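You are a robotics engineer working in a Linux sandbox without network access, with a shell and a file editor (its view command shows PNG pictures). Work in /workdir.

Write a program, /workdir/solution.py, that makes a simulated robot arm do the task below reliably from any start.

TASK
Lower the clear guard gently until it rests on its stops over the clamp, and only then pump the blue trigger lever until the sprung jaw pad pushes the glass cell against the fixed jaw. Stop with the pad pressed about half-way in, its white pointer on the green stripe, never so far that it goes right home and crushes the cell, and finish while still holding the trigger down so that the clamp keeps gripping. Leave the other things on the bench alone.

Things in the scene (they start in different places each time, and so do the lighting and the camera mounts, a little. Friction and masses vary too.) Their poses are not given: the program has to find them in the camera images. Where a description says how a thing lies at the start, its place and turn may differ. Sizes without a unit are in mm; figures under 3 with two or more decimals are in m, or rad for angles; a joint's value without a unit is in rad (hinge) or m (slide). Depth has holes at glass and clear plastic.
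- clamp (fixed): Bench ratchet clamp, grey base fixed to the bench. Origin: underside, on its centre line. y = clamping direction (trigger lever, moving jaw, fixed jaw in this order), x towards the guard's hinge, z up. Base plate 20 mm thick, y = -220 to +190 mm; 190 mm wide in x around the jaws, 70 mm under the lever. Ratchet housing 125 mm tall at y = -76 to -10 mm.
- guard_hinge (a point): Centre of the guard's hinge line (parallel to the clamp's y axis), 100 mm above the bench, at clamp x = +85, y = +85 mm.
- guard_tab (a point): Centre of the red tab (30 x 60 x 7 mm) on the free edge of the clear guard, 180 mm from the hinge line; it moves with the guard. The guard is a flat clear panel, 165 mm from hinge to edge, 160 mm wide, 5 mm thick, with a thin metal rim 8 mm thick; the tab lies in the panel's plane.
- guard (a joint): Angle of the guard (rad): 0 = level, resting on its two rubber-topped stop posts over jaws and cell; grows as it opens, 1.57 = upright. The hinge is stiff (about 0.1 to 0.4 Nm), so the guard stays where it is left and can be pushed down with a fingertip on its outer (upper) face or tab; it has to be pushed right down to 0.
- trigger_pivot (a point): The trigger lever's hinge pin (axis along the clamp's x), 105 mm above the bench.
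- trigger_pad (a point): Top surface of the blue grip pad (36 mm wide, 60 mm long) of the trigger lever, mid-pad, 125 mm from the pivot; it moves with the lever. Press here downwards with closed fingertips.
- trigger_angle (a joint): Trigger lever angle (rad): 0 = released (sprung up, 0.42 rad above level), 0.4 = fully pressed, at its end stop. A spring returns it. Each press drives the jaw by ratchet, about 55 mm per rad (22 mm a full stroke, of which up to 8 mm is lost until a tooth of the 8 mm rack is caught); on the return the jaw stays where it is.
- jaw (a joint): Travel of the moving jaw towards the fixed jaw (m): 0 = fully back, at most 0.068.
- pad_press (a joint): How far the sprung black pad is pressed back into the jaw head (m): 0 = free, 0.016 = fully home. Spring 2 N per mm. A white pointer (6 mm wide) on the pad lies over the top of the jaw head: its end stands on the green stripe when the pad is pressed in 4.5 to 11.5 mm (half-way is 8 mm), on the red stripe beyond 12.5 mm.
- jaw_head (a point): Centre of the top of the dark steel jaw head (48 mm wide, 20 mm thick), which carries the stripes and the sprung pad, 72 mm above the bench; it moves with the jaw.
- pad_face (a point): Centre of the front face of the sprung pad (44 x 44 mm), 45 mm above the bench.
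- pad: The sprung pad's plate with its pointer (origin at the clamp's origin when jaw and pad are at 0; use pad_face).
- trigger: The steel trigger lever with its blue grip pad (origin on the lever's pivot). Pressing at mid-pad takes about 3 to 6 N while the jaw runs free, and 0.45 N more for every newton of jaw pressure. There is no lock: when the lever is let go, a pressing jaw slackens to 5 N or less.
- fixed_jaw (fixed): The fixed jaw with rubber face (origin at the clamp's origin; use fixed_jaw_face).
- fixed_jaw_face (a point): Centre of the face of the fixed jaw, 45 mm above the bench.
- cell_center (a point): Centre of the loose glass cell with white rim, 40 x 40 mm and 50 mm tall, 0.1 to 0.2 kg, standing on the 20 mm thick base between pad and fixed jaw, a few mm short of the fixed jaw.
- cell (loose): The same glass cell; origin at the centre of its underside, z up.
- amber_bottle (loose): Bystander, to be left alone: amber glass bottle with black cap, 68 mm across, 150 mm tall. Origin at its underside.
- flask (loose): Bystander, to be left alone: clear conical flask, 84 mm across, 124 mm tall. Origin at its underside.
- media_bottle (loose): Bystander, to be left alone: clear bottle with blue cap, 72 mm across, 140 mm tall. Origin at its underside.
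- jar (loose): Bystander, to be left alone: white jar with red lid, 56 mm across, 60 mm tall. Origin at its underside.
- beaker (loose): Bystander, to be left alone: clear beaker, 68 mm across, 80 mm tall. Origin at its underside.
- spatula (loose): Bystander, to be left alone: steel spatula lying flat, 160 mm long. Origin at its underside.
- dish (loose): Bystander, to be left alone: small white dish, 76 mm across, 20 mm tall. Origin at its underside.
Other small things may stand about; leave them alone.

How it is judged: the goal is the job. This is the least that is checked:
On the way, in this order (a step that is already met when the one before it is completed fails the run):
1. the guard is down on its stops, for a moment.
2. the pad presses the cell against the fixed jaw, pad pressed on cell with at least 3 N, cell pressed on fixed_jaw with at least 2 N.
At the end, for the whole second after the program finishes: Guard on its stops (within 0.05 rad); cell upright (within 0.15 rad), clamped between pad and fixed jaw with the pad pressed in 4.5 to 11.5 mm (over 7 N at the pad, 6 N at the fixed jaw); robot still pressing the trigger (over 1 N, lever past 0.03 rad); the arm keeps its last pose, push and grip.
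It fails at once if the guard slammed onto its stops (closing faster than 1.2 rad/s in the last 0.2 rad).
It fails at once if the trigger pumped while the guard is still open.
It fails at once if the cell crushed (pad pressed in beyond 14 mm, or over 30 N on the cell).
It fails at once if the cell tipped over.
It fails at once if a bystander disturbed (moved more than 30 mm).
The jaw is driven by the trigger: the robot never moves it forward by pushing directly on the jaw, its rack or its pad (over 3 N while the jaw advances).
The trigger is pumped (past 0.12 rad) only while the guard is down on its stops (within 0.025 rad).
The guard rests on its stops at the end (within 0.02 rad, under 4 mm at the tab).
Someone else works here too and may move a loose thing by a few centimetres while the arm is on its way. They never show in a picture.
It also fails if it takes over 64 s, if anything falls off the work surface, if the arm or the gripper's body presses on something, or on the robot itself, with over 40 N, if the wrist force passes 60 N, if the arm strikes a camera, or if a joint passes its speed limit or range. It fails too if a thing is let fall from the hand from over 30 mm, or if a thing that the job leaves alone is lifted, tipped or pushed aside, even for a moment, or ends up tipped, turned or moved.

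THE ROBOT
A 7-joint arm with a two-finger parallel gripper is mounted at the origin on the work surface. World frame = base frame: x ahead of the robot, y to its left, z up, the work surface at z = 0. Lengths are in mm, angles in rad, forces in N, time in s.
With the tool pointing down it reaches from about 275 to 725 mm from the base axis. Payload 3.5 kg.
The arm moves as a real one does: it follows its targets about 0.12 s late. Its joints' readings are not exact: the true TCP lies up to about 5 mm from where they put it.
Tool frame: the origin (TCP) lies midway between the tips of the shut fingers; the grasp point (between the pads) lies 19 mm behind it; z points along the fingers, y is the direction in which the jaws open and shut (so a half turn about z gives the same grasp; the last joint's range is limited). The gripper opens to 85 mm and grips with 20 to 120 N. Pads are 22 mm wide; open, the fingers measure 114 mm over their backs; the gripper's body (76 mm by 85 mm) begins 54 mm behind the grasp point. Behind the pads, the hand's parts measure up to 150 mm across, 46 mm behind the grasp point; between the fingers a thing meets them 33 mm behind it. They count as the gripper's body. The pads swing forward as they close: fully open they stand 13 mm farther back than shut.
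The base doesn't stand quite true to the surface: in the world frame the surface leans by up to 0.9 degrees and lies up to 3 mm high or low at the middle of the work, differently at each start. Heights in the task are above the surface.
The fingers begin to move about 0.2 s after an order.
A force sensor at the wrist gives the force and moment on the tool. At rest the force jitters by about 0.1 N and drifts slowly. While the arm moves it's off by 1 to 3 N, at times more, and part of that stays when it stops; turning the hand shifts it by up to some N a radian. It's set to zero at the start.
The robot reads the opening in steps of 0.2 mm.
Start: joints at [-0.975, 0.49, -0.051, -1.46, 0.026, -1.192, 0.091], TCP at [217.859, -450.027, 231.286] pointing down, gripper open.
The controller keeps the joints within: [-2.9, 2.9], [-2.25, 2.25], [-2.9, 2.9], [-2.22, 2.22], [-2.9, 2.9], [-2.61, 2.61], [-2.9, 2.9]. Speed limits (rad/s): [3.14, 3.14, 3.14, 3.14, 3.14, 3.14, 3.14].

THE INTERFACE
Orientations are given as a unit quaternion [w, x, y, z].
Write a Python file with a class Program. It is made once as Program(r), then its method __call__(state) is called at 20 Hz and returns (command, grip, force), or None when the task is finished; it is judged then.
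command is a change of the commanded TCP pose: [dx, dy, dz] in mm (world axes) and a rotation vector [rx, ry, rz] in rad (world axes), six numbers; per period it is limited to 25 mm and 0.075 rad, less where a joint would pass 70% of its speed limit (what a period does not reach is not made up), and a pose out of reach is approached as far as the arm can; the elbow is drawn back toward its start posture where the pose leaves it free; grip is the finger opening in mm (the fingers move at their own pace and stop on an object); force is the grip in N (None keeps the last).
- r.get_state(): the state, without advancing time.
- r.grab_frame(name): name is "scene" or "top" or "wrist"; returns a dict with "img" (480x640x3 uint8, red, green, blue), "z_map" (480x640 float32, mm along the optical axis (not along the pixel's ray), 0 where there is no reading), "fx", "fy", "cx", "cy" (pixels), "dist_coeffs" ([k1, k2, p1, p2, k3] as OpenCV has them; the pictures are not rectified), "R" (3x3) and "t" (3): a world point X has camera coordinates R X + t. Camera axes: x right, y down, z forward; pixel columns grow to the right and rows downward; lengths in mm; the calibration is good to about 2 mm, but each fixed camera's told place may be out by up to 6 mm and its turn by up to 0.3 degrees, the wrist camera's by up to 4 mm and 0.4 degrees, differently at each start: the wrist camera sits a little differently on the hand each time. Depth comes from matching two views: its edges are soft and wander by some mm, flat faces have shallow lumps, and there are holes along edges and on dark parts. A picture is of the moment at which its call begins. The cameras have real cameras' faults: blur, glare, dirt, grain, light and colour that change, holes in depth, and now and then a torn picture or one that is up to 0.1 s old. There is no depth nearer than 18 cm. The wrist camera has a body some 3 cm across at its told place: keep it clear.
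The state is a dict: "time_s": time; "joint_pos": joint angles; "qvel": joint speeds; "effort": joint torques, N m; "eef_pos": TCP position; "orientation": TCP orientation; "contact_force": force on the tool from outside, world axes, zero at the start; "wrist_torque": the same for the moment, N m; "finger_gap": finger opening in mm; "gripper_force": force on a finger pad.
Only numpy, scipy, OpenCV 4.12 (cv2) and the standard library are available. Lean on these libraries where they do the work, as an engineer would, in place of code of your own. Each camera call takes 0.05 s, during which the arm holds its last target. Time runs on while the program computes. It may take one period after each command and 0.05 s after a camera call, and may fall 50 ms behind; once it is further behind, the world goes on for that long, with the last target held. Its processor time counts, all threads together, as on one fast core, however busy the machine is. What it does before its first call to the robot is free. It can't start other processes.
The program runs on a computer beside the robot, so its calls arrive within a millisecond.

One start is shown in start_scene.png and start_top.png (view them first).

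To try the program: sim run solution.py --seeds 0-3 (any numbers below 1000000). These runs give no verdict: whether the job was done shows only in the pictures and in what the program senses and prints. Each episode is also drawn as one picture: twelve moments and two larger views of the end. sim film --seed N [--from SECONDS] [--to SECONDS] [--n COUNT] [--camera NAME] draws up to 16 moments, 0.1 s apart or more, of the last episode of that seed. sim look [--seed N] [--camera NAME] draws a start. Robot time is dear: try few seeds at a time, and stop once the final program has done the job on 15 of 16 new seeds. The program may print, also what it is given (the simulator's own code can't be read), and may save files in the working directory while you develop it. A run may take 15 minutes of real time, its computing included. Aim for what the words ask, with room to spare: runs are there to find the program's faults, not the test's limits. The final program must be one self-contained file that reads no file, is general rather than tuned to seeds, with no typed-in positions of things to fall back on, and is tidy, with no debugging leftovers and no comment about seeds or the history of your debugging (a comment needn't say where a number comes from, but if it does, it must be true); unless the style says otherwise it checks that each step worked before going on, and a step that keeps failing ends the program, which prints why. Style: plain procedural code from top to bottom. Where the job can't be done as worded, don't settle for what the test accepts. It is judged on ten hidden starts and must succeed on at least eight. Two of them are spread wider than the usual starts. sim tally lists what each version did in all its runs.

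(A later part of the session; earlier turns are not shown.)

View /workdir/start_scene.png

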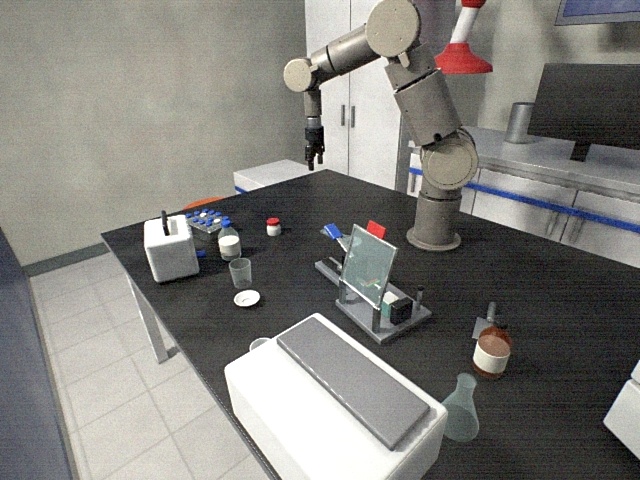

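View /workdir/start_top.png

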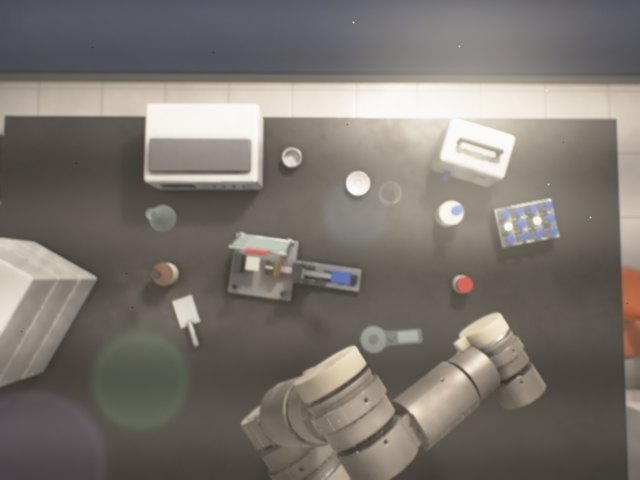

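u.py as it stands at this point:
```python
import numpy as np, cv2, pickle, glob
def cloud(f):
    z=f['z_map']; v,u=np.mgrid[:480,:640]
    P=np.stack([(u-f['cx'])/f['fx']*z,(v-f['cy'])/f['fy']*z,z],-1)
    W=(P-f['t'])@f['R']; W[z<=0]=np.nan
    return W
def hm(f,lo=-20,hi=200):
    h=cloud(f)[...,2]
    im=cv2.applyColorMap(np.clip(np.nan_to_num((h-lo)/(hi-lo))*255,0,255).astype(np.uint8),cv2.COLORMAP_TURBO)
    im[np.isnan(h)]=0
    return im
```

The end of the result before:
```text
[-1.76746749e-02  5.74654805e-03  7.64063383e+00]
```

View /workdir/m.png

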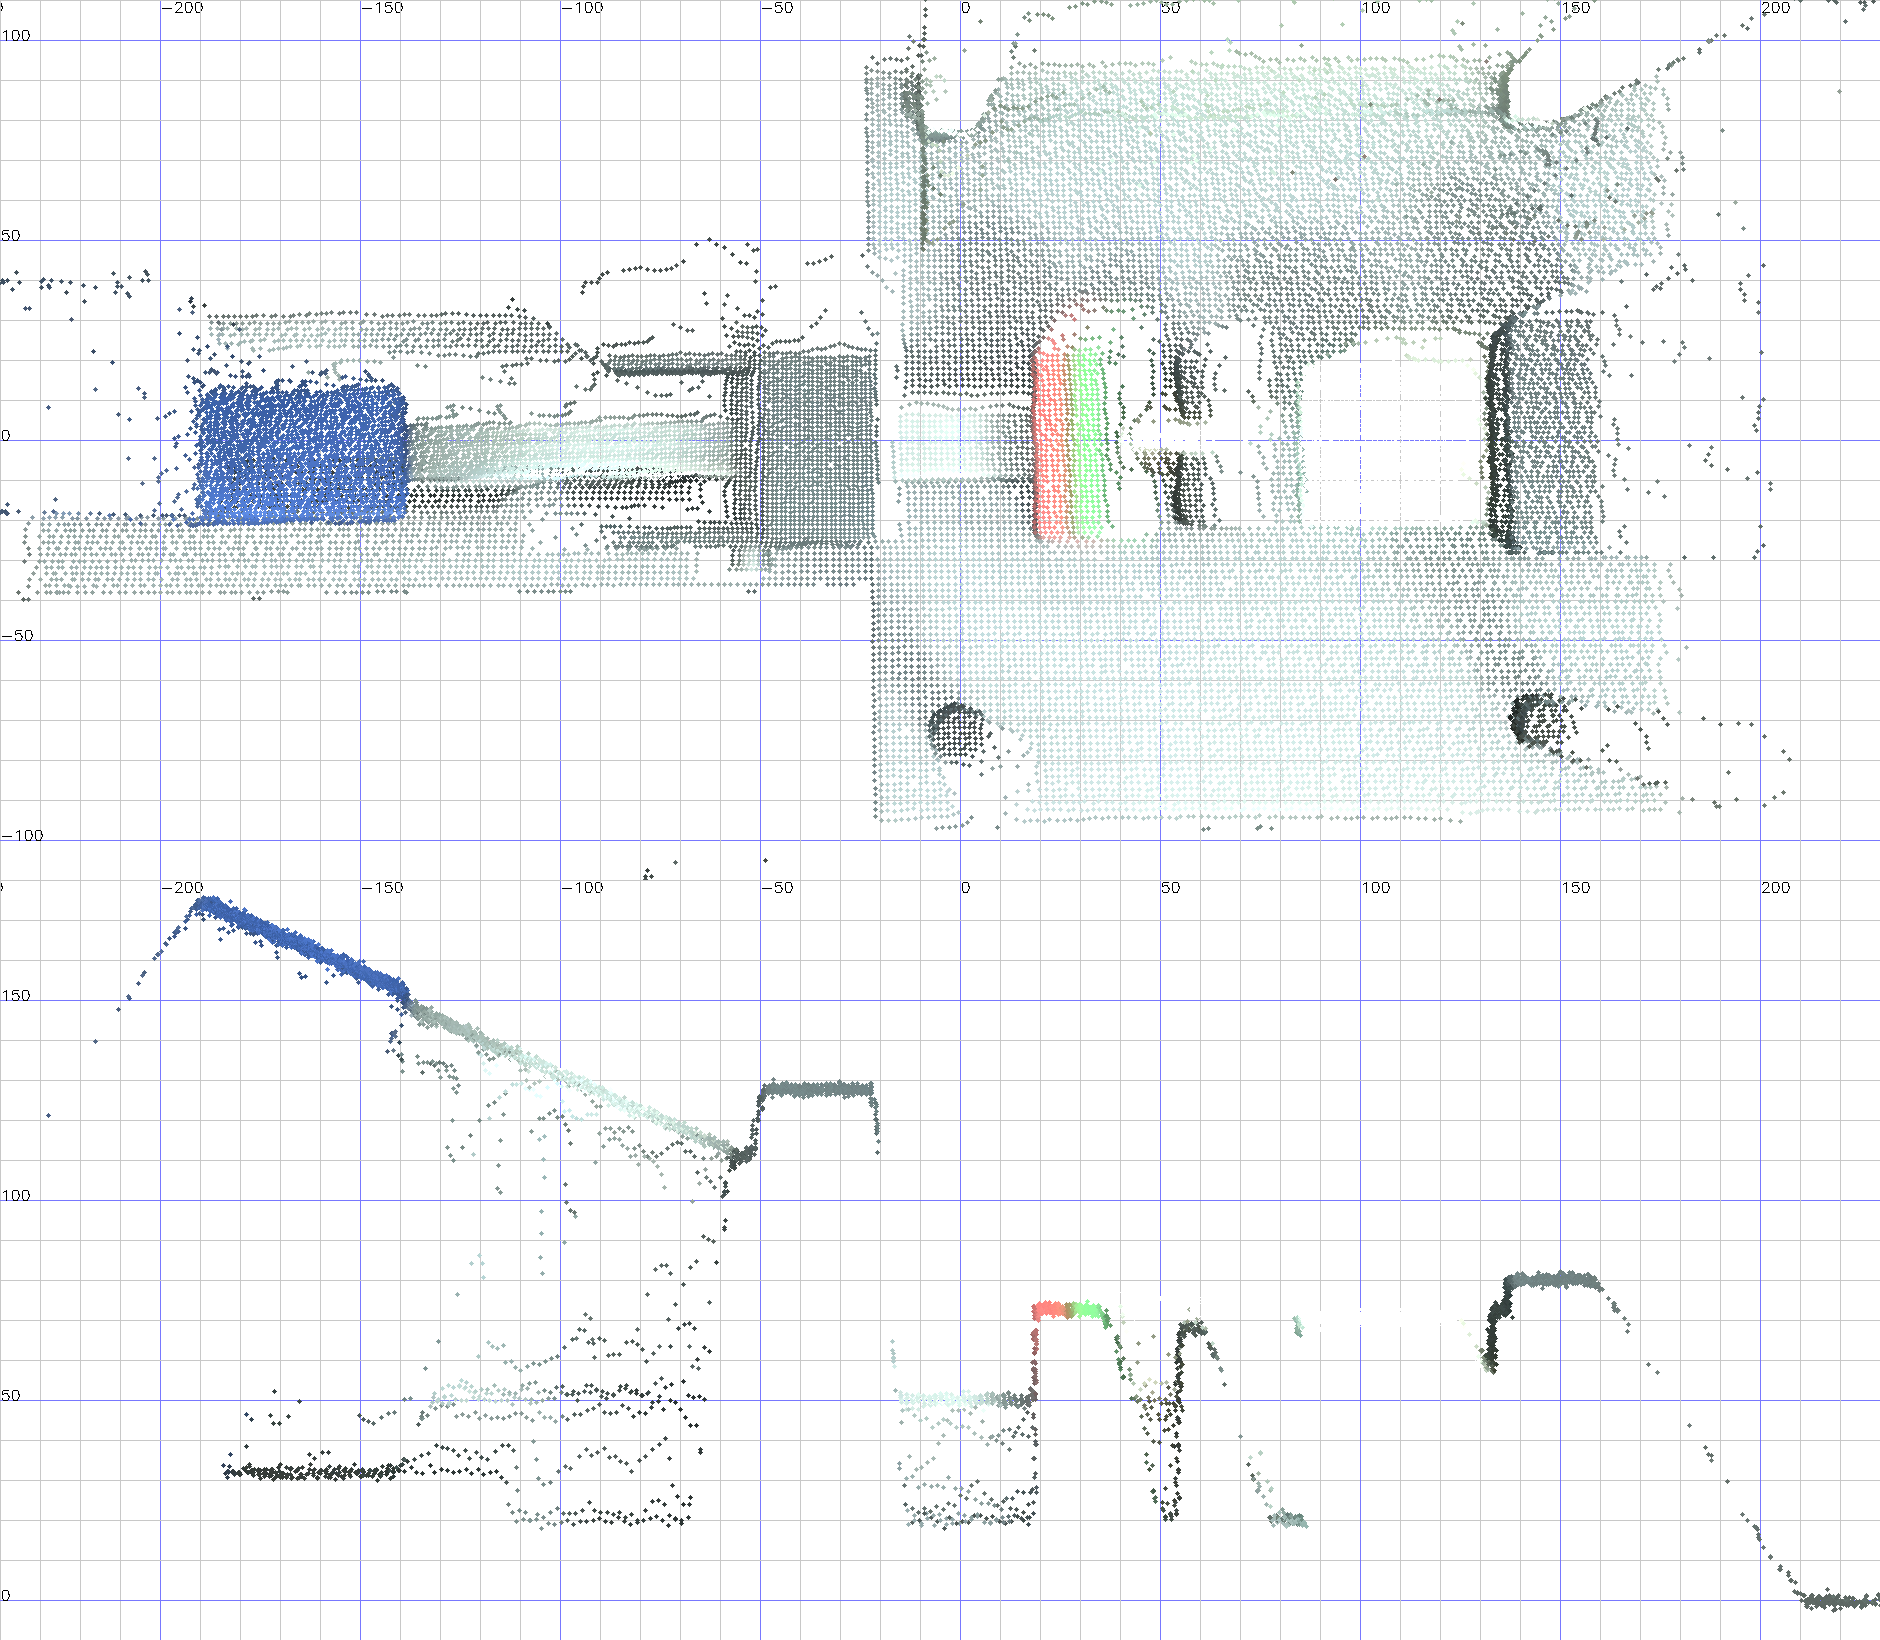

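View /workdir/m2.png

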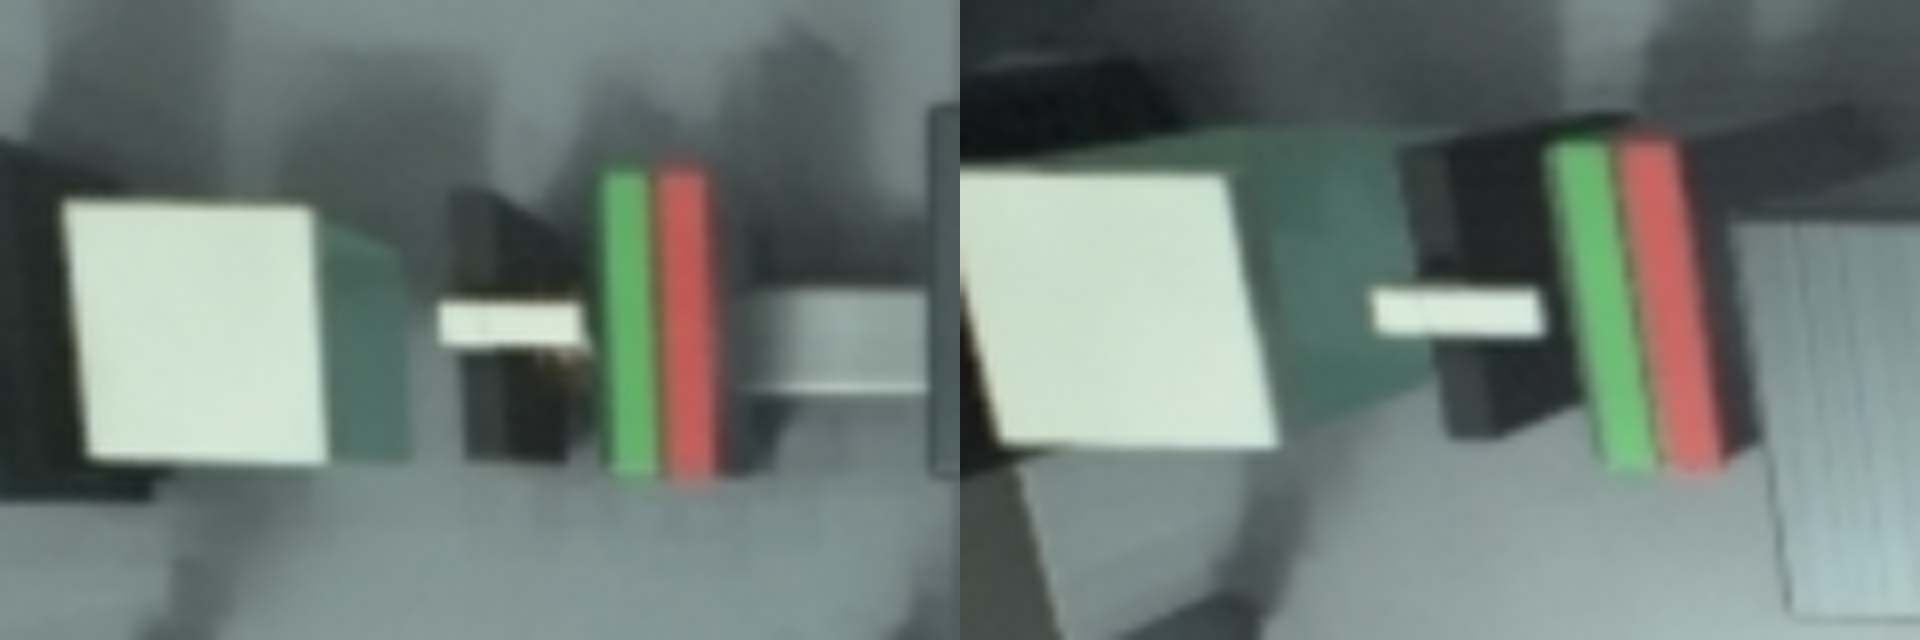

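```bash
cd /workdir; cat > k.py <<'E'
from u import *
from scipy.spatial.transform import Rotation as Rot
d=pickle.load(open('data/d1_485.pkl','rb'))
import itertools
for s4,s6 in itertools.product((1,-1),(1,-1)):
    A=[];b=[]
    for s in d['log'][::3]:
        q=s['joint_pos']; R1=Rot.from_euler('ZY',q[:2]); R2=R1*Rot.from_euler('ZY',[q[2],s4*q[3]]); R3=R2*Rot.from_euler('ZY',[q[4],s6*q[5]])
        A.append(np.c_[[0,0,1],R1.apply([0,0,1]),R2.apply([0,0,1]),R3.apply([0,0,1])]); b.append(s['eef_pos'])
    A=np.vstack(A);b=np.hstack(b);x=np.linalg.lstsq(A,b,rcond=None)[0]; print(s4,s6,x,np.std(A@x-b))
E
python3 k.py
for s in $(seq 13 36); do sim look --seed $s --camera top >/dev/null; done
python3 -c "
import cv2,numpy as np
I=[cv2.imread('pics/look_%d.png'%i)[130:380,150:470] for i in range(13,37)]
cv2.imwrite('m.png',np.vstack([np.hstack(I[k*6:k*6+6]) for k in range(4)]))"
for s in $(seq 0 23); do sim look --seed $s --camera wrist >/dev/null; done
python3 -c "
import cv2,numpy as np
I=[cv2.resize(cv2.imread('pics/look_%d.png'%i),(320,240)) for i in range(24)]
cv2.imwrite('m2.png',np.vstack([np.hstack(I[k*6:k*6+6]) for k in range(4)]))"
```

View /workdir/m.png

View /workdir/m2.png

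```text
1 1 [-1142.66061914  2438.17257978  -271.05657475   968.39227641] 57.153319893611034
1 -1 [-656.36668718 1270.24078964  -74.19467378 -224.73693055] 63.34521538730378
-1 1 [-63.529333   469.07122851 322.39091517  -6.58003723] 29.973421893738916
-1 -1 [9520.31557654  504.21349811  306.08985675 9624.9639789 ] 27.197327495520152
[ WARN:0@0.005] global loadsave.cpp:275 findDecoder imread_('pics/look_0.png'): can't open/read file: check file path/integrity
Traceback (most recent call last):
  File "<string>", line 3, in <module>
    I=[cv2.resize(cv2.imread('pics/look_%d.png'%i),(320,240)) for i in range(24)]
       ~~~~~~~~~~^^^^^^^^^^^^^^^^^^^^^^^^^^^^^^^^^^^^^^^^^^^^
cv2.error: OpenCV(4.12.0) /io/opencv/modules/imgproc/src/resize.cpp:4208: error: (-215:Assertion failed) !ssize.empty() in function 'resize'
```

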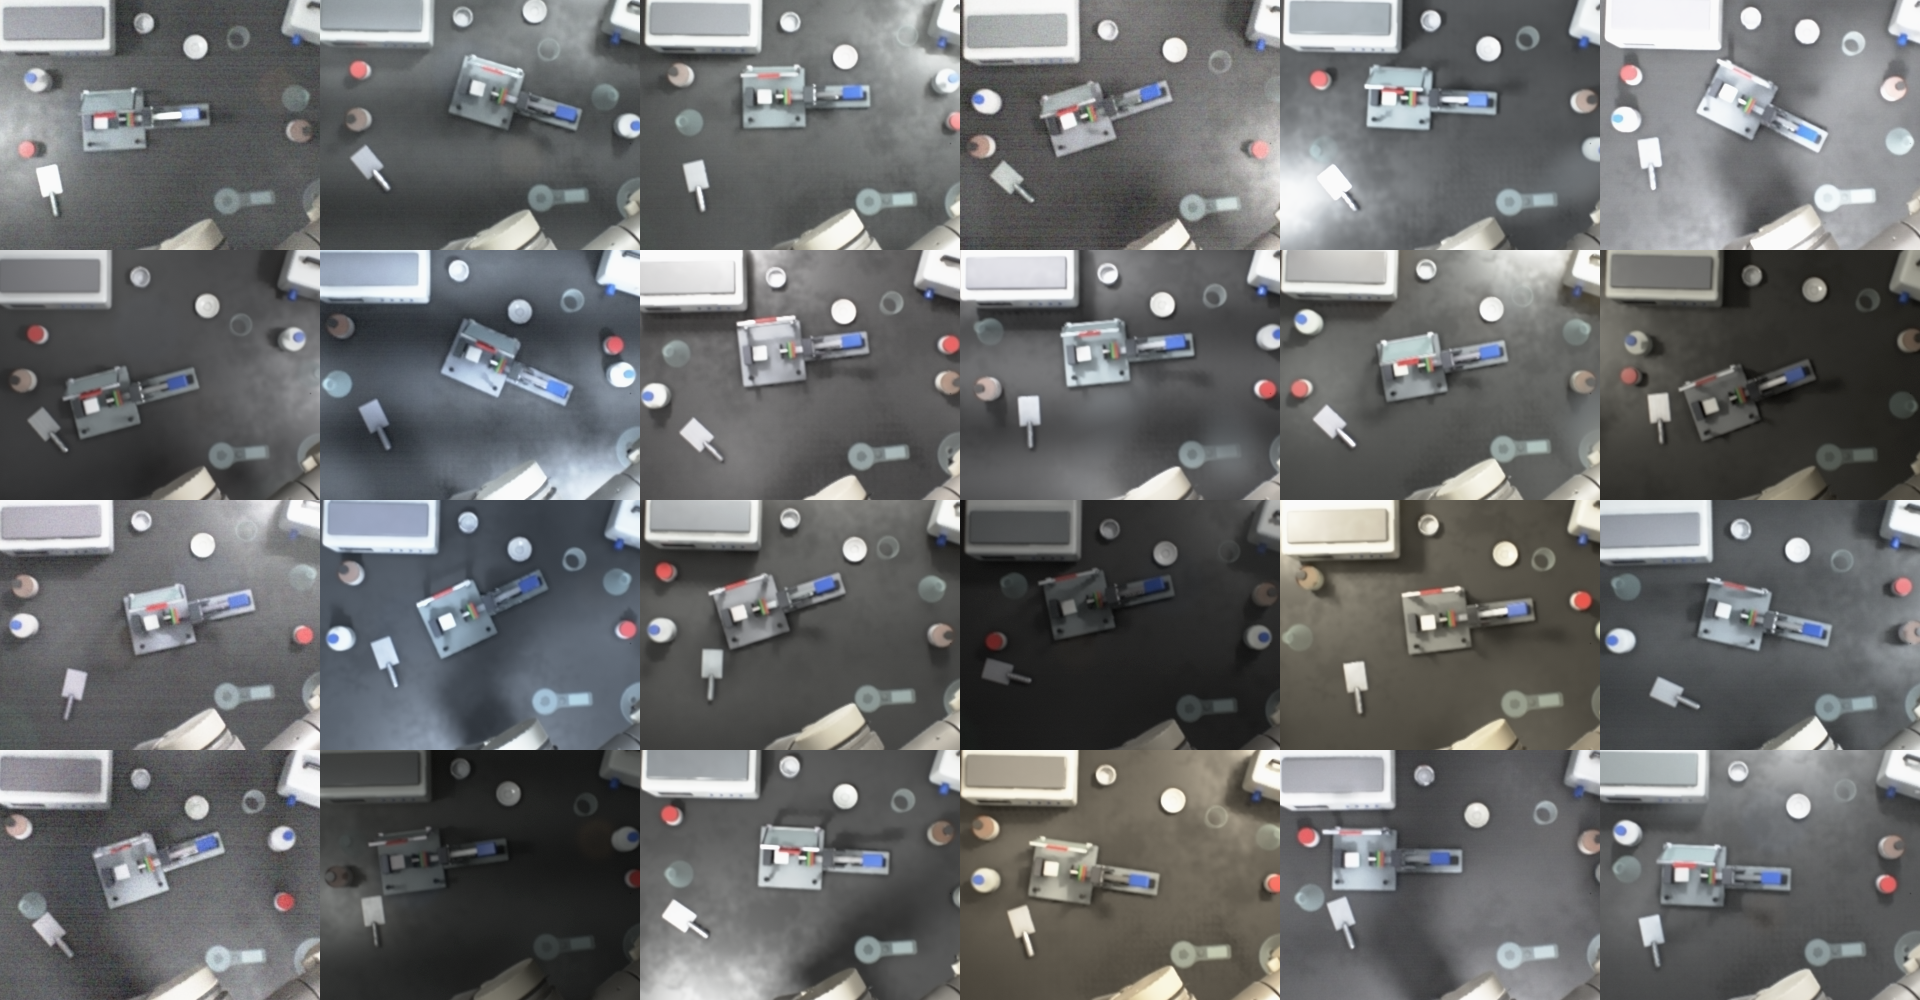

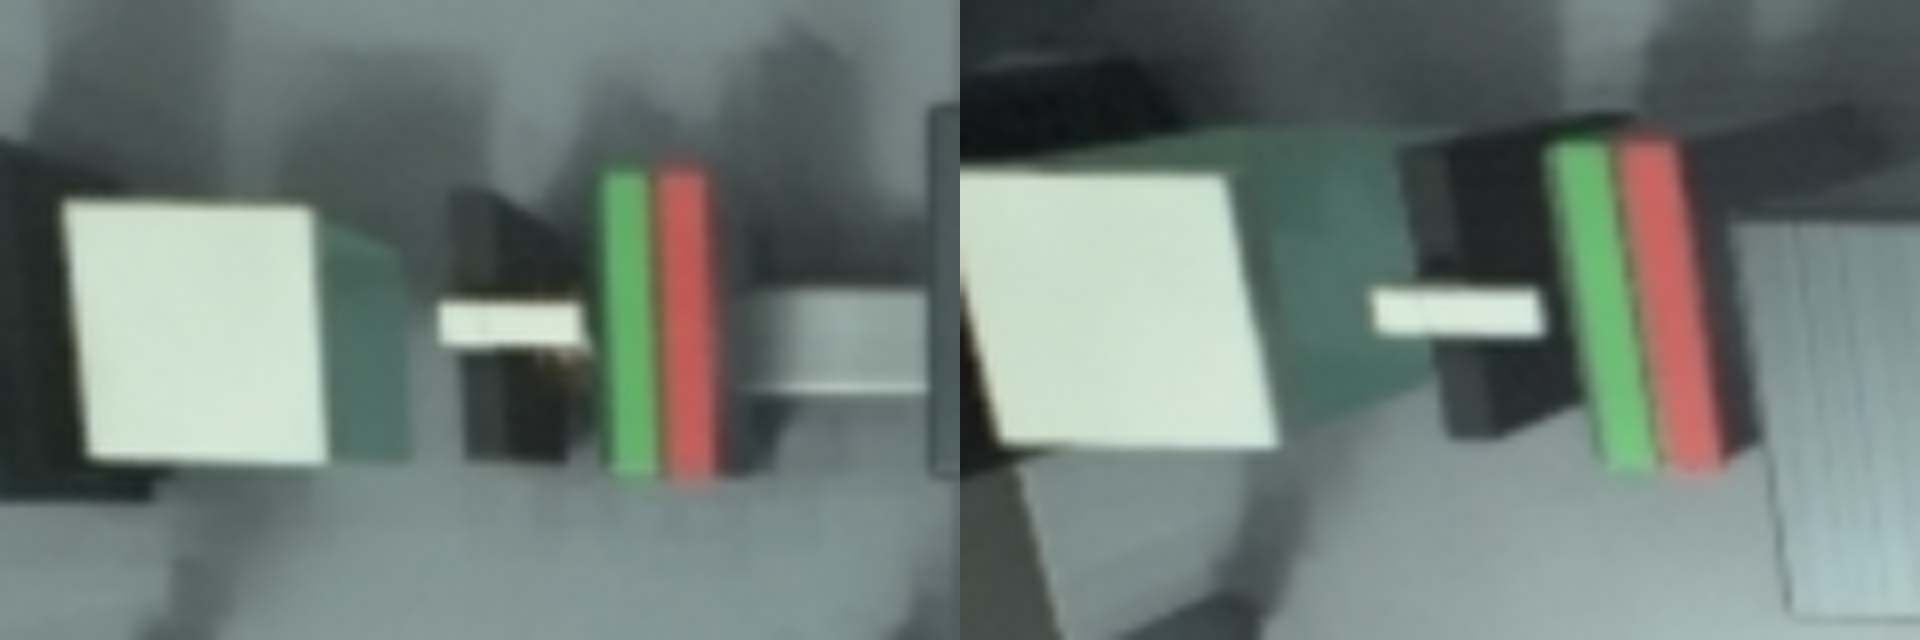

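```bash
cd /workdir; cat > k.py <<'E'
from u import *
from scipy.spatial.transform import Rotation as Rot
np.set_printoptions(suppress=True,precision=1)
d=pickle.load(open('data/d1_485.pkl','rb'))
A=[];b=[]
for s in d['log']:
    q=s['joint_pos']; R0=Rot.from_euler('Z',q[0]);R1=Rot.from_euler('ZY',q[:2]); R1b=R1*Rot.from_euler('Z',q[2]); R2=R1*Rot.from_euler('ZY',[q[2],-q[3]]); R2b=R2*Rot.from_euler('Z',q[4]); R3=R2*Rot.from_euler('ZY',[q[4],-q[5]])
    Y=[0,1,0];Z=[0,0,1];X=[1,0,0]
    A.append(np.c_[Z,R0.apply(X),R0.apply(Y),R1.apply(Z),R1b.apply(Y),R2.apply(Z),R2b.apply(Y)]); b.append(s['eef_pos'])
print(R3.apply(Z)*100)
A=np.vstack(A);b=np.hstack(b);x=np.linalg.lstsq(A,b,rcond=None)[0]; print(x,np.std(A@x-b))
E
python3 k.py; sim look --seed 1 --camera wrist
```

```text
[   0.1   -0.2 -100. ]
[ -14.2    1.5  117.8  414.3 -100.1  330.7  -74.1] 0.4982586696463142
picture: /workdir/pics/look_61.png
```

```bash
cd /workdir; cat > base.py <<'E'
"""Lower the clamp's guard, then pump the trigger until the pad is pressed half-way in.

Lengths in mm, angles in rad, forces in N. The clamp's dimensions are in its own frame.
"""
import cv2
import numpy as np
from scipy.ndimage import gaussian_filter1d
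from scipy.optimize import least_squares
from scipy.spatial.transform import Rotation

PERIOD = 0.05
GRIP_FORCE = 60.0

# The clamp's fixed parts as boxes: (half width in x, y from, y to, height).
BOXES = [(95, -10, 190, 20), (35, -220, 0, 20), (24, -38, -10, 127), (30, 149, 172, 80)]
HINGE = np.array([85.0, 85.0, 100.0])
PIVOT = np.array([0.0, -41.0, 105.0])
LEVER_REST = 0.42       # slope of the released lever
LEVER_ARM = 125.0       # pivot to the middle of the blue pad
LEVER_TOP = 8.0         # top of the blue pad above the lever's centre line
TIP_HALF = (11.0, 7.0)  # half size of the shut fingertips along tool x and y


class Failed(Exception):
    """A step did not work; the message says why."""


# ---------------------------------------------------------------- seeing

def to_world(clamp, points):
    return clamp["rot"].apply(points) + clamp["pos"]


def to_clamp(clamp, points):
    return clamp["rot"].inv().apply(points - clamp["pos"])


def camera_matrix(frame):
    return np.array([[frame["fx"], 0, frame["cx"]], [0, frame["fy"], frame["cy"]], [0, 0, 1.0]])


def cloud(frame):
    """World points of all pixels that have a depth reading."""
    v, u = np.nonzero(frame["z_map"] > 0)
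    if len(u) == 0:
        return np.zeros((0, 3))
    pixels = np.c_[u, v].astype(np.float32)[:, None]
    rays = cv2.undistortPoints(pixels, camera_matrix(frame), np.asarray(frame["dist_coeffs"]))[:, 0]
    points = np.c_[rays, np.ones(len(u))] * frame["z_map"][v, u, None]
    return (points - frame["t"]) @ np.asarray(frame["R"])


def bench_plane(points):
    """(a, b, c) of the bench surface z = a x + b y + c in front of the robot."""
    x, y, z = points.T
    near = points[(x > 150) & (np.hypot(x, y) < 850) & (abs(z) < 35)][::7]
    design = np.c_[near[:, :2], np.ones(len(near))]
    plane = np.zeros(3)
    for tolerance in (35, 15, 10, 7):
        keep = abs(design @ plane - near[:, 2]) < tolerance
        plane = np.linalg.lstsq(design[keep], near[keep, 2], rcond=None)[0]
    return plane


def search_clamp(points):
    """Match the clamp's relief to a height map of the bench. Returns (pose, score from 0 to 1)."""
    plane = bench_plane(points)
    cell, corner, shape, half = 5.0, np.array([0.0, -700.0]), (220, 280), 50
    index = np.round((points[:, :2] - corner) / cell).astype(int)
    inside = ((index >= 0) & (index < shape)).all(axis=1)
    heights = np.full(shape, -np.inf)
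    np.maximum.at(heights, tuple(index[inside].T), (points[:, 2] - points[:, :2] @ plane[:2] - plane[2])[inside])
    bands = [(-12, 12), (12, 34), (55, 95), (105, 140), (135, 185)]
    layers = [((heights > low) & (heights < high)).astype(np.float32) for low, high in bands]

    gx, gy = np.mgrid[-half:half + 1, -half:half + 1] * cell
    best, best_score = None, -1.0
    for yaw in np.radians(np.arange(-88, 89, 4)):
        x, y = np.cos(yaw) * gx + np.sin(yaw) * gy, np.cos(yaw) * gy - np.sin(yaw) * gx

        def patch(x0, x1, y0, y1):
            return (x > x0) & (x < x1) & (y > y0) & (y < y1)

        outline = patch(-120, 60, -35, 215) | patch(-60, 60, -245, 0)
        parts = [outline & ~patch(-95, 95, -10, 190) & ~patch(-35, 35, -220, 0),   # bare bench
                 patch(-95, -32, -10, 190),                                        # base plate
                 patch(-25, 25, 110, 172),                                         # cell, fixed jaw
                 patch(-24, 24, -50, -10),                                         # housing
                 patch(-18, 18, -180, -125)]                                       # blue pad
        match = sum(cv2.matchTemplate(layer, np.float32(part / part.sum()), cv2.TM_CCORR)
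                    for layer, part in zip(layers, parts)) / len(parts)
        _, score, _, (column, row) = cv2.minMaxLoc(match)
        if score > best_score:
            place = corner + cell * np.array([row + half, column + half])
            best = {"pos": np.r_[place, 0.0], "rot": Rotation.from_euler("z", yaw)}
            best_score = score
    return best, best_score


def box_distance(points, centre, half_size):
    excess = abs(points - centre) - half_size
    return np.linalg.norm(np.maximum(excess, 0), axis=1) + np.minimum(excess.max(axis=1), 0)


def model_distance(points):
    """Signed distance from clamp-frame points to the bench, the fixed parts and the released blue pad."""
    distances = [points[:, 2]]
    for width, y0, y1, height in BOXES:
        distances.append(box_distance(points, (0, (y0 + y1) / 2, 0), (width, (y1 - y0) / 2, height)))
    on_lever = Rotation.from_euler("x", LEVER_REST).apply(points - PIVOT)
    distances.append(box_distance(on_lever, (0, -LEVER_ARM, 0), (18, 30, LEVER_TOP)))
    return np.min(distances, axis=0)


def refine_clamp(clamp, points):
    """Fit the model to a close view. Returns (pose, share of the points that lie on the model)."""
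    local = to_clamp(clamp, points)
    x, y, z = local.T
    jaws = (abs(x) < 35) & (y > 0) & (y < 135)
    guard = (y > -15) & (z > 140)
    local = local[(abs(x) < np.where(y > -40, 120, 60)) & (y > -245) & (y < 215) & ~jaws & ~guard]
    if len(local) < 2000:
        return clamp, 0.0
    local = local[::1 + len(local) // 9000]

    def residuals(change):
        return model_distance(Rotation.from_rotvec(change[3:] / 150).apply(local) + change[:3])

    change = np.zeros(6)
    for scale in (6.0, 2.0):
        change = least_squares(residuals, change, loss="cauchy", f_scale=scale, ftol=1e-4, max_nfev=25).x
    rot = clamp["rot"] * Rotation.from_rotvec(change[3:] / 150).inv()
    return {"pos": clamp["pos"] - rot.apply(change[:3]), "rot": rot}, np.mean(abs(residuals(change)) < 4)


def guard_angle(clamp, points):
    """Angle about the hinge at which the points of the guard's rim and tab gather, or None."""
    x, y, z = (to_clamp(clamp, points) - HINGE).T
    radius, angles = np.hypot(x, z), np.arctan2(z, -x)
    angles = angles[(abs(y) < 86) & (radius > 60) & (radius < 200) & (z > -8) & (abs(angles) < 2.2)]
    counts, edges = np.histogram(angles, np.arange(-0.2, 2.2, 0.01))
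    peak = edges[np.argmax(gaussian_filter1d(counts.astype(float), 3))]
    angles = angles[abs(angles - peak) < 0.08]
    return float(np.median(angles)) if len(angles) >= 60 else None


# ---------------------------------------------------------------- moving

def tool_rotation(state):
    return Rotation.from_quat(state["orientation"], scalar_first=True)


def rebase(r, target):
    """Take the pose of the arm, at rest and touching nothing, as its present target."""
    state = r.get_state()
    target["pos"], target["rot"] = np.array(state["eef_pos"]), tool_rotation(state)


def hand_pose(clamp, point, lean=0.0):
    """World pose for a TCP point in the clamp's frame, the fingers down and leaning towards the hinge."""
    return to_world(clamp, point), clamp["rot"] * Rotation.from_euler("xy", [np.pi, -lean])


def step_to(target, pos, rot):
    """The command that takes the target to a nearby pose in one period."""
    command = np.r_[pos - target["pos"], (rot * target["rot"].inv()).as_rotvec()]
    target["pos"], target["rot"] = pos, rot
    return command, 0.0, GRIP_FORCE


def ramp(start, end, seconds):
    """One value per period from start to end, easing in and out."""
    u = np.linspace(0, 1, max(3, int(np.ceil(seconds / PERIOD))) + 1)[1:]
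    return start + (end - start) * u * u * (3 - 2 * u)


def move(target, pos, rot, speed=250.0):
    """Straight move at a mean speed in mm/s."""
    from_pos, from_rot = target["pos"], target["rot"]
    turn = (rot * from_rot.inv()).as_rotvec()
    seconds = max(np.linalg.norm(pos - from_pos) / speed, np.linalg.norm(turn) / 0.7, 0.5)
    for share in ramp(0.0, 1.0, seconds):
        yield step_to(target, from_pos + share * (pos - from_pos), Rotation.from_rotvec(share * turn) * from_rot)


def wait(seconds):
    for _ in range(round(seconds / PERIOD)):
        yield np.zeros(6), 0.0, GRIP_FORCE


def resting_force(r, clamp):
    """Let the arm settle, then return the mean wrist force in the clamp's axes."""
    yield from wait(0.3)
    readings = []
    for _ in range(3):
        yield from wait(PERIOD)
        readings.append(r.get_state()["contact_force"])
    return clamp["rot"].inv().apply(np.mean(readings, axis=0))


def guard_pose(clamp, angle, radius=172.0):
    """Hand pose with the fingertips' edge on the guard's outer face. The lean gives reach while it is high."""
    lean = np.interp(angle, [0.35, 1.5], [0.0, 0.52])
    touch = HINGE + Rotation.from_euler("y", angle).apply([-radius, 0, 4.0])
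    return hand_pose(clamp, touch + TIP_HALF[0] * np.array([np.cos(lean), 0, np.sin(lean)]), lean)


def trigger_pose(clamp, angle):
    """Hand pose with the fingertips' edge on the middle of the blue pad, for a lever angle."""
    touch = PIVOT + Rotation.from_euler("x", angle - LEVER_REST).apply([0, -LEVER_ARM, LEVER_TOP])
    return hand_pose(clamp, touch + [0, TIP_HALF[1], 0])
E
cat base.py > dev2.py; cat >> dev2.py <<'E'
import pickle
D={'log':[],'steps':[]}
def job(r):
    target={}; rebase(r,target); D['target']=target
    clamp,score=search_clamp(cloud(r.grab_frame('top'))); print(clamp['pos'],clamp['rot'].as_rotvec(),score)
    yield from move(target,*hand_pose(clamp,(-70,-130,310)))
    yield from wait(0.4); rebase(r,target)
    f=r.grab_frame('wrist'); D['look']=f; P=cloud(f)
    clamp,q=refine_clamp(clamp,P); print(clamp['pos'],clamp['rot'].as_rotvec(),q); D['clamp']=clamp
    a=guard_angle(clamp,P); print('guard',a,guard_angle(clamp,cloud(r.grab_frame('scene'))),r.get_state()['time_s'])
    p,R=guard_pose(clamp,a+0.22)
    yield from move(target,to_world(clamp,(0,-40,335)),target['rot'])
    yield from move(target,np.r_[p[:2],335],R)
    yield from move(target,p,R,120)
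    for g in ramp(a+.22,0.12,3.5): yield step_to(target,*guard_pose(clamp,g))
    f0=yield from resting_force(r,clamp)
    for g in np.arange(0.12,-0.08,-0.004):
        yield step_to(target,*guard_pose(clamp,g))
        s=r.get_state(); print('g %.3f z %.1f f %.1f'%(g,to_clamp(clamp,s['eef_pos'])[2],s['contact_force'][2]-f0[2])) if g<0.04 else 0
        if s['contact_force'][2]-f0[2]>5: break
    print((yield from resting_force(r,clamp))-f0,to_clamp(clamp,r.get_state()['eef_pos']))
    yield from move(target,*hand_pose(clamp,(-80,60,215)))
    yield from wait(.3)
    f=r.grab_frame('wrist'); D['shut']=f; print('guard',guard_angle(clamp,cloud(f)))
    p,R=trigger_pose(clamp,-0.08)
    yield from move(target,np.r_[p[:2],215],R)
    yield from move(target,p,R,100)
    th=-0.08; done=False
    for k in range(5):
        f0=yield from resting_force(r,clamp)
        if k==0: rebase(r,target)
        for t in np.arange(-0.04,0.44 if k==0 else 0.37,0.04):
            for g in ramp(th,t,.25): yield step_to(target,*trigger_pose(clamp,g))
            th=t
            F=(yield from resting_force(r,clamp))-f0
            Fl=Rotation.from_euler('x',LEVER_REST-th).apply(F); s=r.get_state()
            D['steps'].append((k,th,Fl,s,r.grab_frame('wrist')))
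            print(k,'%.2f'%th,Fl.round(2),(s['eef_pos']-target['pos']).round(1),round(s['time_s'],1))
            if Fl[2]>11: done=k>0; break
        if done: break
        for g in ramp(th,-.08,1): yield step_to(target,*trigger_pose(clamp,g))
        th=-.08
    pickle.dump(D,open('data/d2_%d.pkl'%clamp['pos'][0],'wb'))
class Program:
    def __init__(s,r): s.g=job(r)
    def __call__(s,st): D['log'].append((st,dict(D.get('target',{})))); return next(s.g,None)
E
python3 -c "
from base import *; import pickle,glob,time
np.set_printoptions(suppress=True,precision=3)
d=pickle.load(open('data/d1_485.pkl','rb'))
c,s=search_clamp(cloud(d['top'])); print(c['pos'],c['rot'].as_rotvec(),s)
for w in d['w'][:3]:
  for off in ([0,0,0],[10,-12,4],[-10,12,-4]):
    t=time.time();P=cloud(w[1][0]); c2,q=refine_clamp({'pos':c['pos']+off,'rot':c['rot']},P); print(c2['pos'],c2['rot'].as_rotvec(),q,guard_angle(c2,P),guard_angle(c2,cloud(d['scene'])),time.time()-t)
"
```

```text
[485. 155.   0.] [0.   0.   0.07] 0.8325495719909668
[485.754 148.539   1.219] [0.007 0.016 0.09 ] 0.824585635359116 1.245004425454975 1.2789920271960686 0.12569499015808105
[485.733 148.397   1.194] [0.007 0.016 0.092] 0.8243659287494502 1.2446756412884277 1.279177338307394 0.1256847381591797
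[485.715 148.849   1.213] [0.007 0.016 0.092] 0.7990196078431373 1.2450629074392752 1.280288762122375 0.12630987167358398
[485.695 146.778   0.008] [0.006 0.017 0.091] 0.8215608465608466 -0.021414586990509736 1.28033084297339 0.10453939437866211
[485.68  146.391   0.004] [0.006 0.018 0.09 ] 0.8189322327253362 -0.021372138155547737 1.2795088667574128 0.1122443675994873
[485.72  147.113  -0.001] [0.006 0.017 0.091] 0.8166973926784303 -0.02122297762699562 1.2806832625456552 0.15185284614562988
[485.18  146.479  -1.179] [0.005 0.018 0.092] 0.8345047075984617 1.2310484899785292 1.2854402394368143 0.1358492374420166
[485.233 146.297  -1.179] [0.005 0.018 0.09 ] 0.8277991218441273 1.2294252654983957 1.2836957744894972 0.14754223823547363
[485.096 146.744  -1.205] [0.005 0.018 0.091] 0.8350355526826115 1.2314237250438547 1.285663748446033 0.1362762451171875
```

```bash
cd /workdir; for f in base.py dev2.py; do python3 - $f <<'E'
import sys
s=open(sys.argv[1]).read()
s=s.replace("""    angles = angles[(abs(y) < 86) & (radius > 60) & (radius < 200) & (z > -8) & (abs(angles) < 2.2)]
""","""    stop_posts = (abs(y) > 45) & (radius > 135) & (z < 15)
    angles = angles[(abs(y) < 86) & (radius > 60) & (radius < 200) & (z > -8) & ~stop_posts]
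""")
open(sys.argv[1],'w').write(s)
E
done; sim run dev2.py --seeds 0-0
```

```text
seed 0: stopped at 49.04 s: the program stopped with an error, or used up its computing time (49.04 s, 0.24 s of it while the program computed)
  peaks (forces smoothed over 0.04 s; joint_speed as a share of its limit): {'wrist_N': 22.7, 'joint_speed': 0.49}
  printed:
    Traceback (most recent call last):
      File "/workdir/dev2.py", line 258, in __call__
        def __call__(s,st): D['log'].append((st,dict(D.get('target',{})))); return next(s.g,None)
                                                                                   ~~~~^^^^^^^^^^
      File "/workdir/dev2.py", line 255, in job
        pickle.dump(D,open('data/d2_%d.pkl'%clamp['pos'][0],'wb'))
        ~~~~~~~~~~~^^^^^^^^^^^^^^^^^^^^^^^^^^^^^^^^^^^^^^^^^^^^^^^
    OSError: [Errno 27] File too large
    [595. -80.   0.] [ 0.          0.         -0.06981317] 0.8615118861198425
    [581.2065437  -82.3731602    3.84842527] [ 0.01947767  0.00361911 -0.07036036] 0.8330939385234128
    guard 1.4263256576493966 1.468373359224168 2.3917
    g 0.040 z 112.2 f 0.3
    g 0.036 z 111.5 f 0.2
    g 0.032 z 110.8 f 0.1
    g 0.028 z 110.1 f 0.1
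    g 0.024 z 109.4 f 0.1
    g 0.020 z 108.7 f 0.1
    g 0.016 z 108.1 f 0.4
    g 0.012 z 107.4 f 0.0
    g 0.008 z 106.7 f -0.4
    g 0.004 z 106.0 f 0.4
    g -0.000 z 105.3 f 0.3
    g -0.004 z 104.6 f 0.1
    g -0.008 z 103.9 f 0.0
    g -0.012 z 103.2 f 0.1
    g -0.016 z 102.5 f 0.5
    g -0.020 z 101.8 f 0.3
    g -0.024 z 101.1 f 0.2
    g -0.028 z 100.5 f -0.0
    g -0.032 z 100.0 f 10.4
    [-5.88633485  1.90351203 21.58681204] [-75.59047459  85.47469938  99.8085957 ]
    guard 0.01087550846187104
    0 -0.04 [-0.13 -0.03 -0.16] [ 0.2 -0.9  1.2] 13.9
    0 0.00 [-0.19 -0.16 -0.24] [-0.1 -0.7  0.1] 14.6
    0 0.04 [-1.02  1.22  3.28] [ 0.3 -0.8  1.2] 15.4
    0 0.08 [0.26 0.35 5.41] [ 0.2 -1.1  0.7] 16.1
    0 0.12 [0.65 0.3  5.23] [ 0.2 -1.1  1. ] 16.9
    0 0.16 [ 0.28 -0.18  5.  ] [ 0.2 -1.2  1.1] 17.6
    0 0.20 [0.55 0.21 5.47] [ 0.2 -1.3  1.1] 18.4
    0 0.24 [ 0.39 -0.1   5.21] [ 0.2 -1.4  1.2] 19.1
    0 0.28 [0.24 0.21 5.62] [ 0.2 -1.5  1.2] 19.9
    0 0.32 [ 0.06 -1.03  5.39] [ 0.2 -1.6  1.2] 20.6
    0 0.36 [-0.67 -1.77  5.7 ] [ 0.2 -1.7  1.2] 21.4
    0 0.40 [-1.04 -2.79  5.92] [ 0.2 -1.8  1.2] 22.1
    1 -0.04 [ 0.33 -0.27  0.07] [ 0.4 -0.5  1.2] 24.3
    1 0.00 [-0.12 -0.05 -0.06] [ 0.1 -0.5  0.5] 25.1
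    1 0.04 [ 2.57 -1.44  3.71] [ 0.7 -1.   1.3] 25.8
    1 0.08 [ 1.23 -0.9   3.07] [-0.4 -0.9  0.4] 26.6
    1 0.12 [-1.49 -0.28  5.55] [-0.3 -0.8  1. ] 27.3
    1 0.16 [-1.91 -0.53  5.54] [-0.3 -1.   1.1] 28.1
    1 0.20 [-1.65 -0.54  5.58] [-0.3 -1.1  1.1] 28.8
    1 0.24 [-1.77 -0.38  5.42] [-0.3 -1.2  1.1] 29.6
    1 0.28 [-1.53 -0.64  5.66] [-0.3 -1.3  1.1] 30.3
    1 0.32 [-1.72 -0.77  5.9 ] [-0.3 -1.5  1.1] 31.1
    1 0.36 [-1.79 -0.71  5.79] [-0.3 -1.6  1.1] 31.8
    2 -0.04 [-0.18 -0.37  0.08] [ 0.4 -0.5  1.2] 34.0
    2 0.00 [-0.22 -0.13  0.47] [-0.  -0.5  0.5] 34.8
    2 0.04 [ 2.54 -1.41  3.04] [ 0.7 -1.   1.3] 35.5
    2 0.08 [ 3.5  -1.87  5.88] [ 0.3 -1.1  0.9] 36.3
    2 0.12 [ 3.42 -1.82  5.51] [ 0.3 -1.2  0.9] 37.0
    2 0.16 [ 3.37 -2.32  5.68] [ 0.3 -1.3  1. ] 37.8
    2 0.20 [ 3.83 -2.23  5.59] [ 0.3 -1.5  1. ] 38.5
    2 0.24 [ 3.34 -1.62  5.62] [ 0.3 -1.6  1. ] 39.3
    2 0.28 [ 3.58 -2.07  5.69] [ 0.3 -1.7  1. ] 40.0
    2 0.32 [ 3.37 -1.68  5.97] [ 0.3 -1.8  1. ] 40.8
    2 0.36 [ 3.8  -2.06  5.63] [ 0.3 -1.9  1.1] 41.5
    3 -0.04 [-0.22 -0.26  0.23] [ 0.5 -0.5  1.2] 43.7
    3 0.00 [-0.26  0.01 -0.05] [-0.  -0.6  0.5] 44.5
    3 0.04 [ 2.92 -1.41  2.95] [ 0.6 -0.9  1.3] 45.2
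    3 0.08 [ 3.38 -1.86  6.17] [ 0.3 -1.1  1. ] 46.0
    3 0.12 [ 2.95 -1.92  7.55] [ 0.3 -1.2  1.2] 46.7
    3 0.16 [ 2.51 -1.97  9.63] [ 0.4 -1.3  1.4] 47.5
    3 0.20 [ 2.51 -1.65 10.75] [ 0.4 -1.4  1.6] 48.2
    3 0.24 [ 2.06 -1.26 12.27] [ 0.4 -1.5  1.8] 49.0
seed 0 drawn, picture: /workdir/pics/film_4_0.png
1 run
```

View /workdir/pics/film_4_0.png

```bash
cd /workdir; ls -la data; sim film --seed 0 --from 44 --to 49 --n 4 --camera wrist
```

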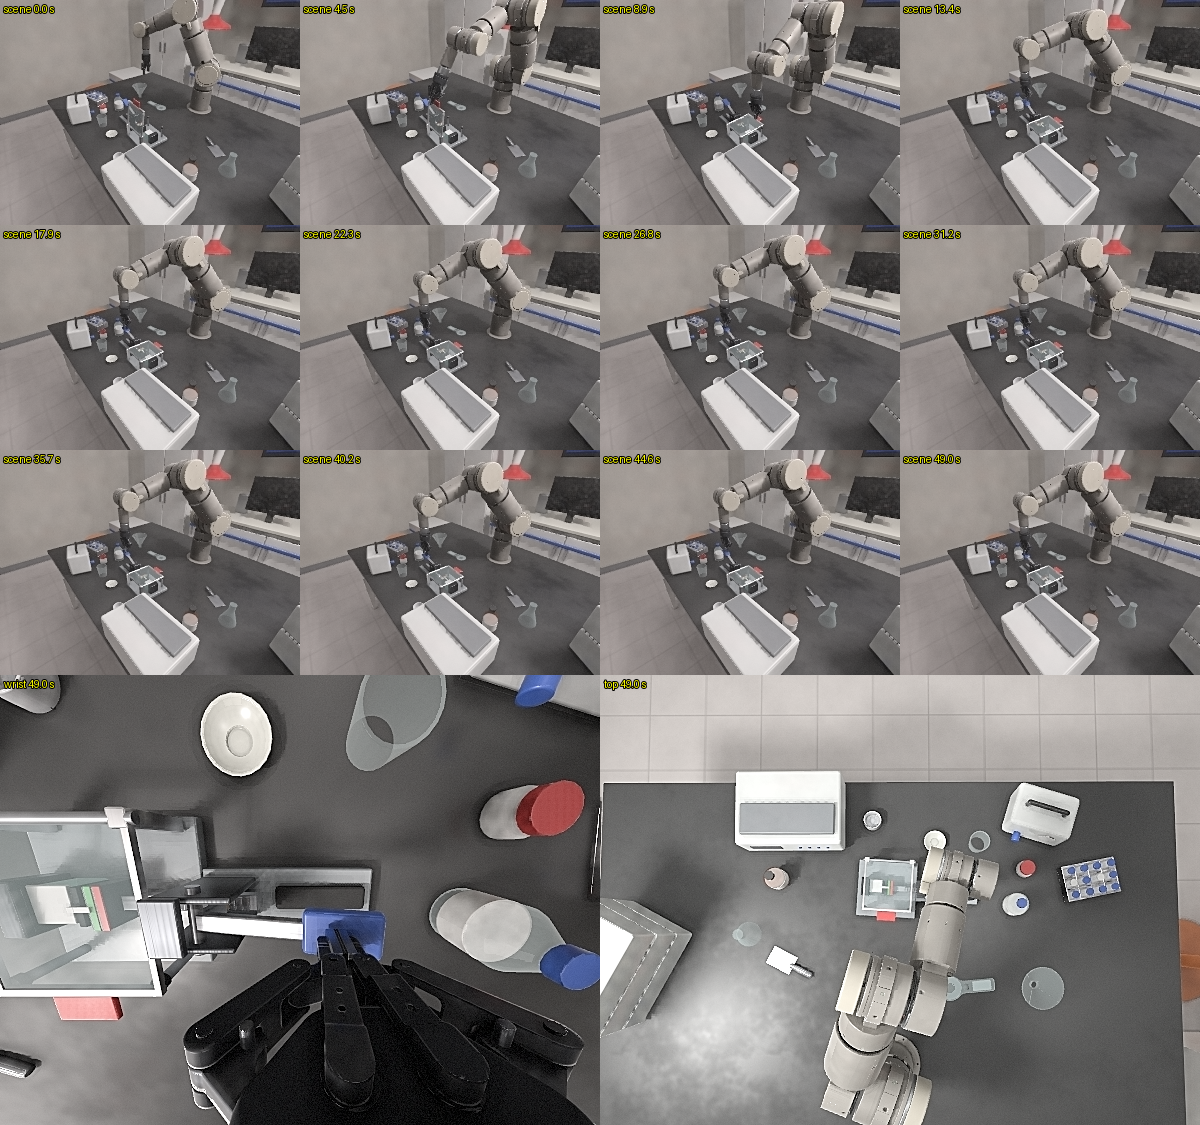

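```text
total 132908
drwxr-xr-x 2 agent agent     4096 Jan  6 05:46 .
drwxr-xr-x 4 agent agent     4096 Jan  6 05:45 ..
-rw-r--r-- 1 agent agent 19357923 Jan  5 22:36 cap_-30.428.pkl
-rw-r--r-- 1 agent agent 19357923 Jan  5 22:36 cap_-6.708.pkl
-rw-r--r-- 1 agent agent 30253699 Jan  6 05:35 d1_485.pkl
-rw-r--r-- 1 agent agent 67108864 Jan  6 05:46 d2_581.pkl
picture: /workdir/pics/part_0_0.png
```

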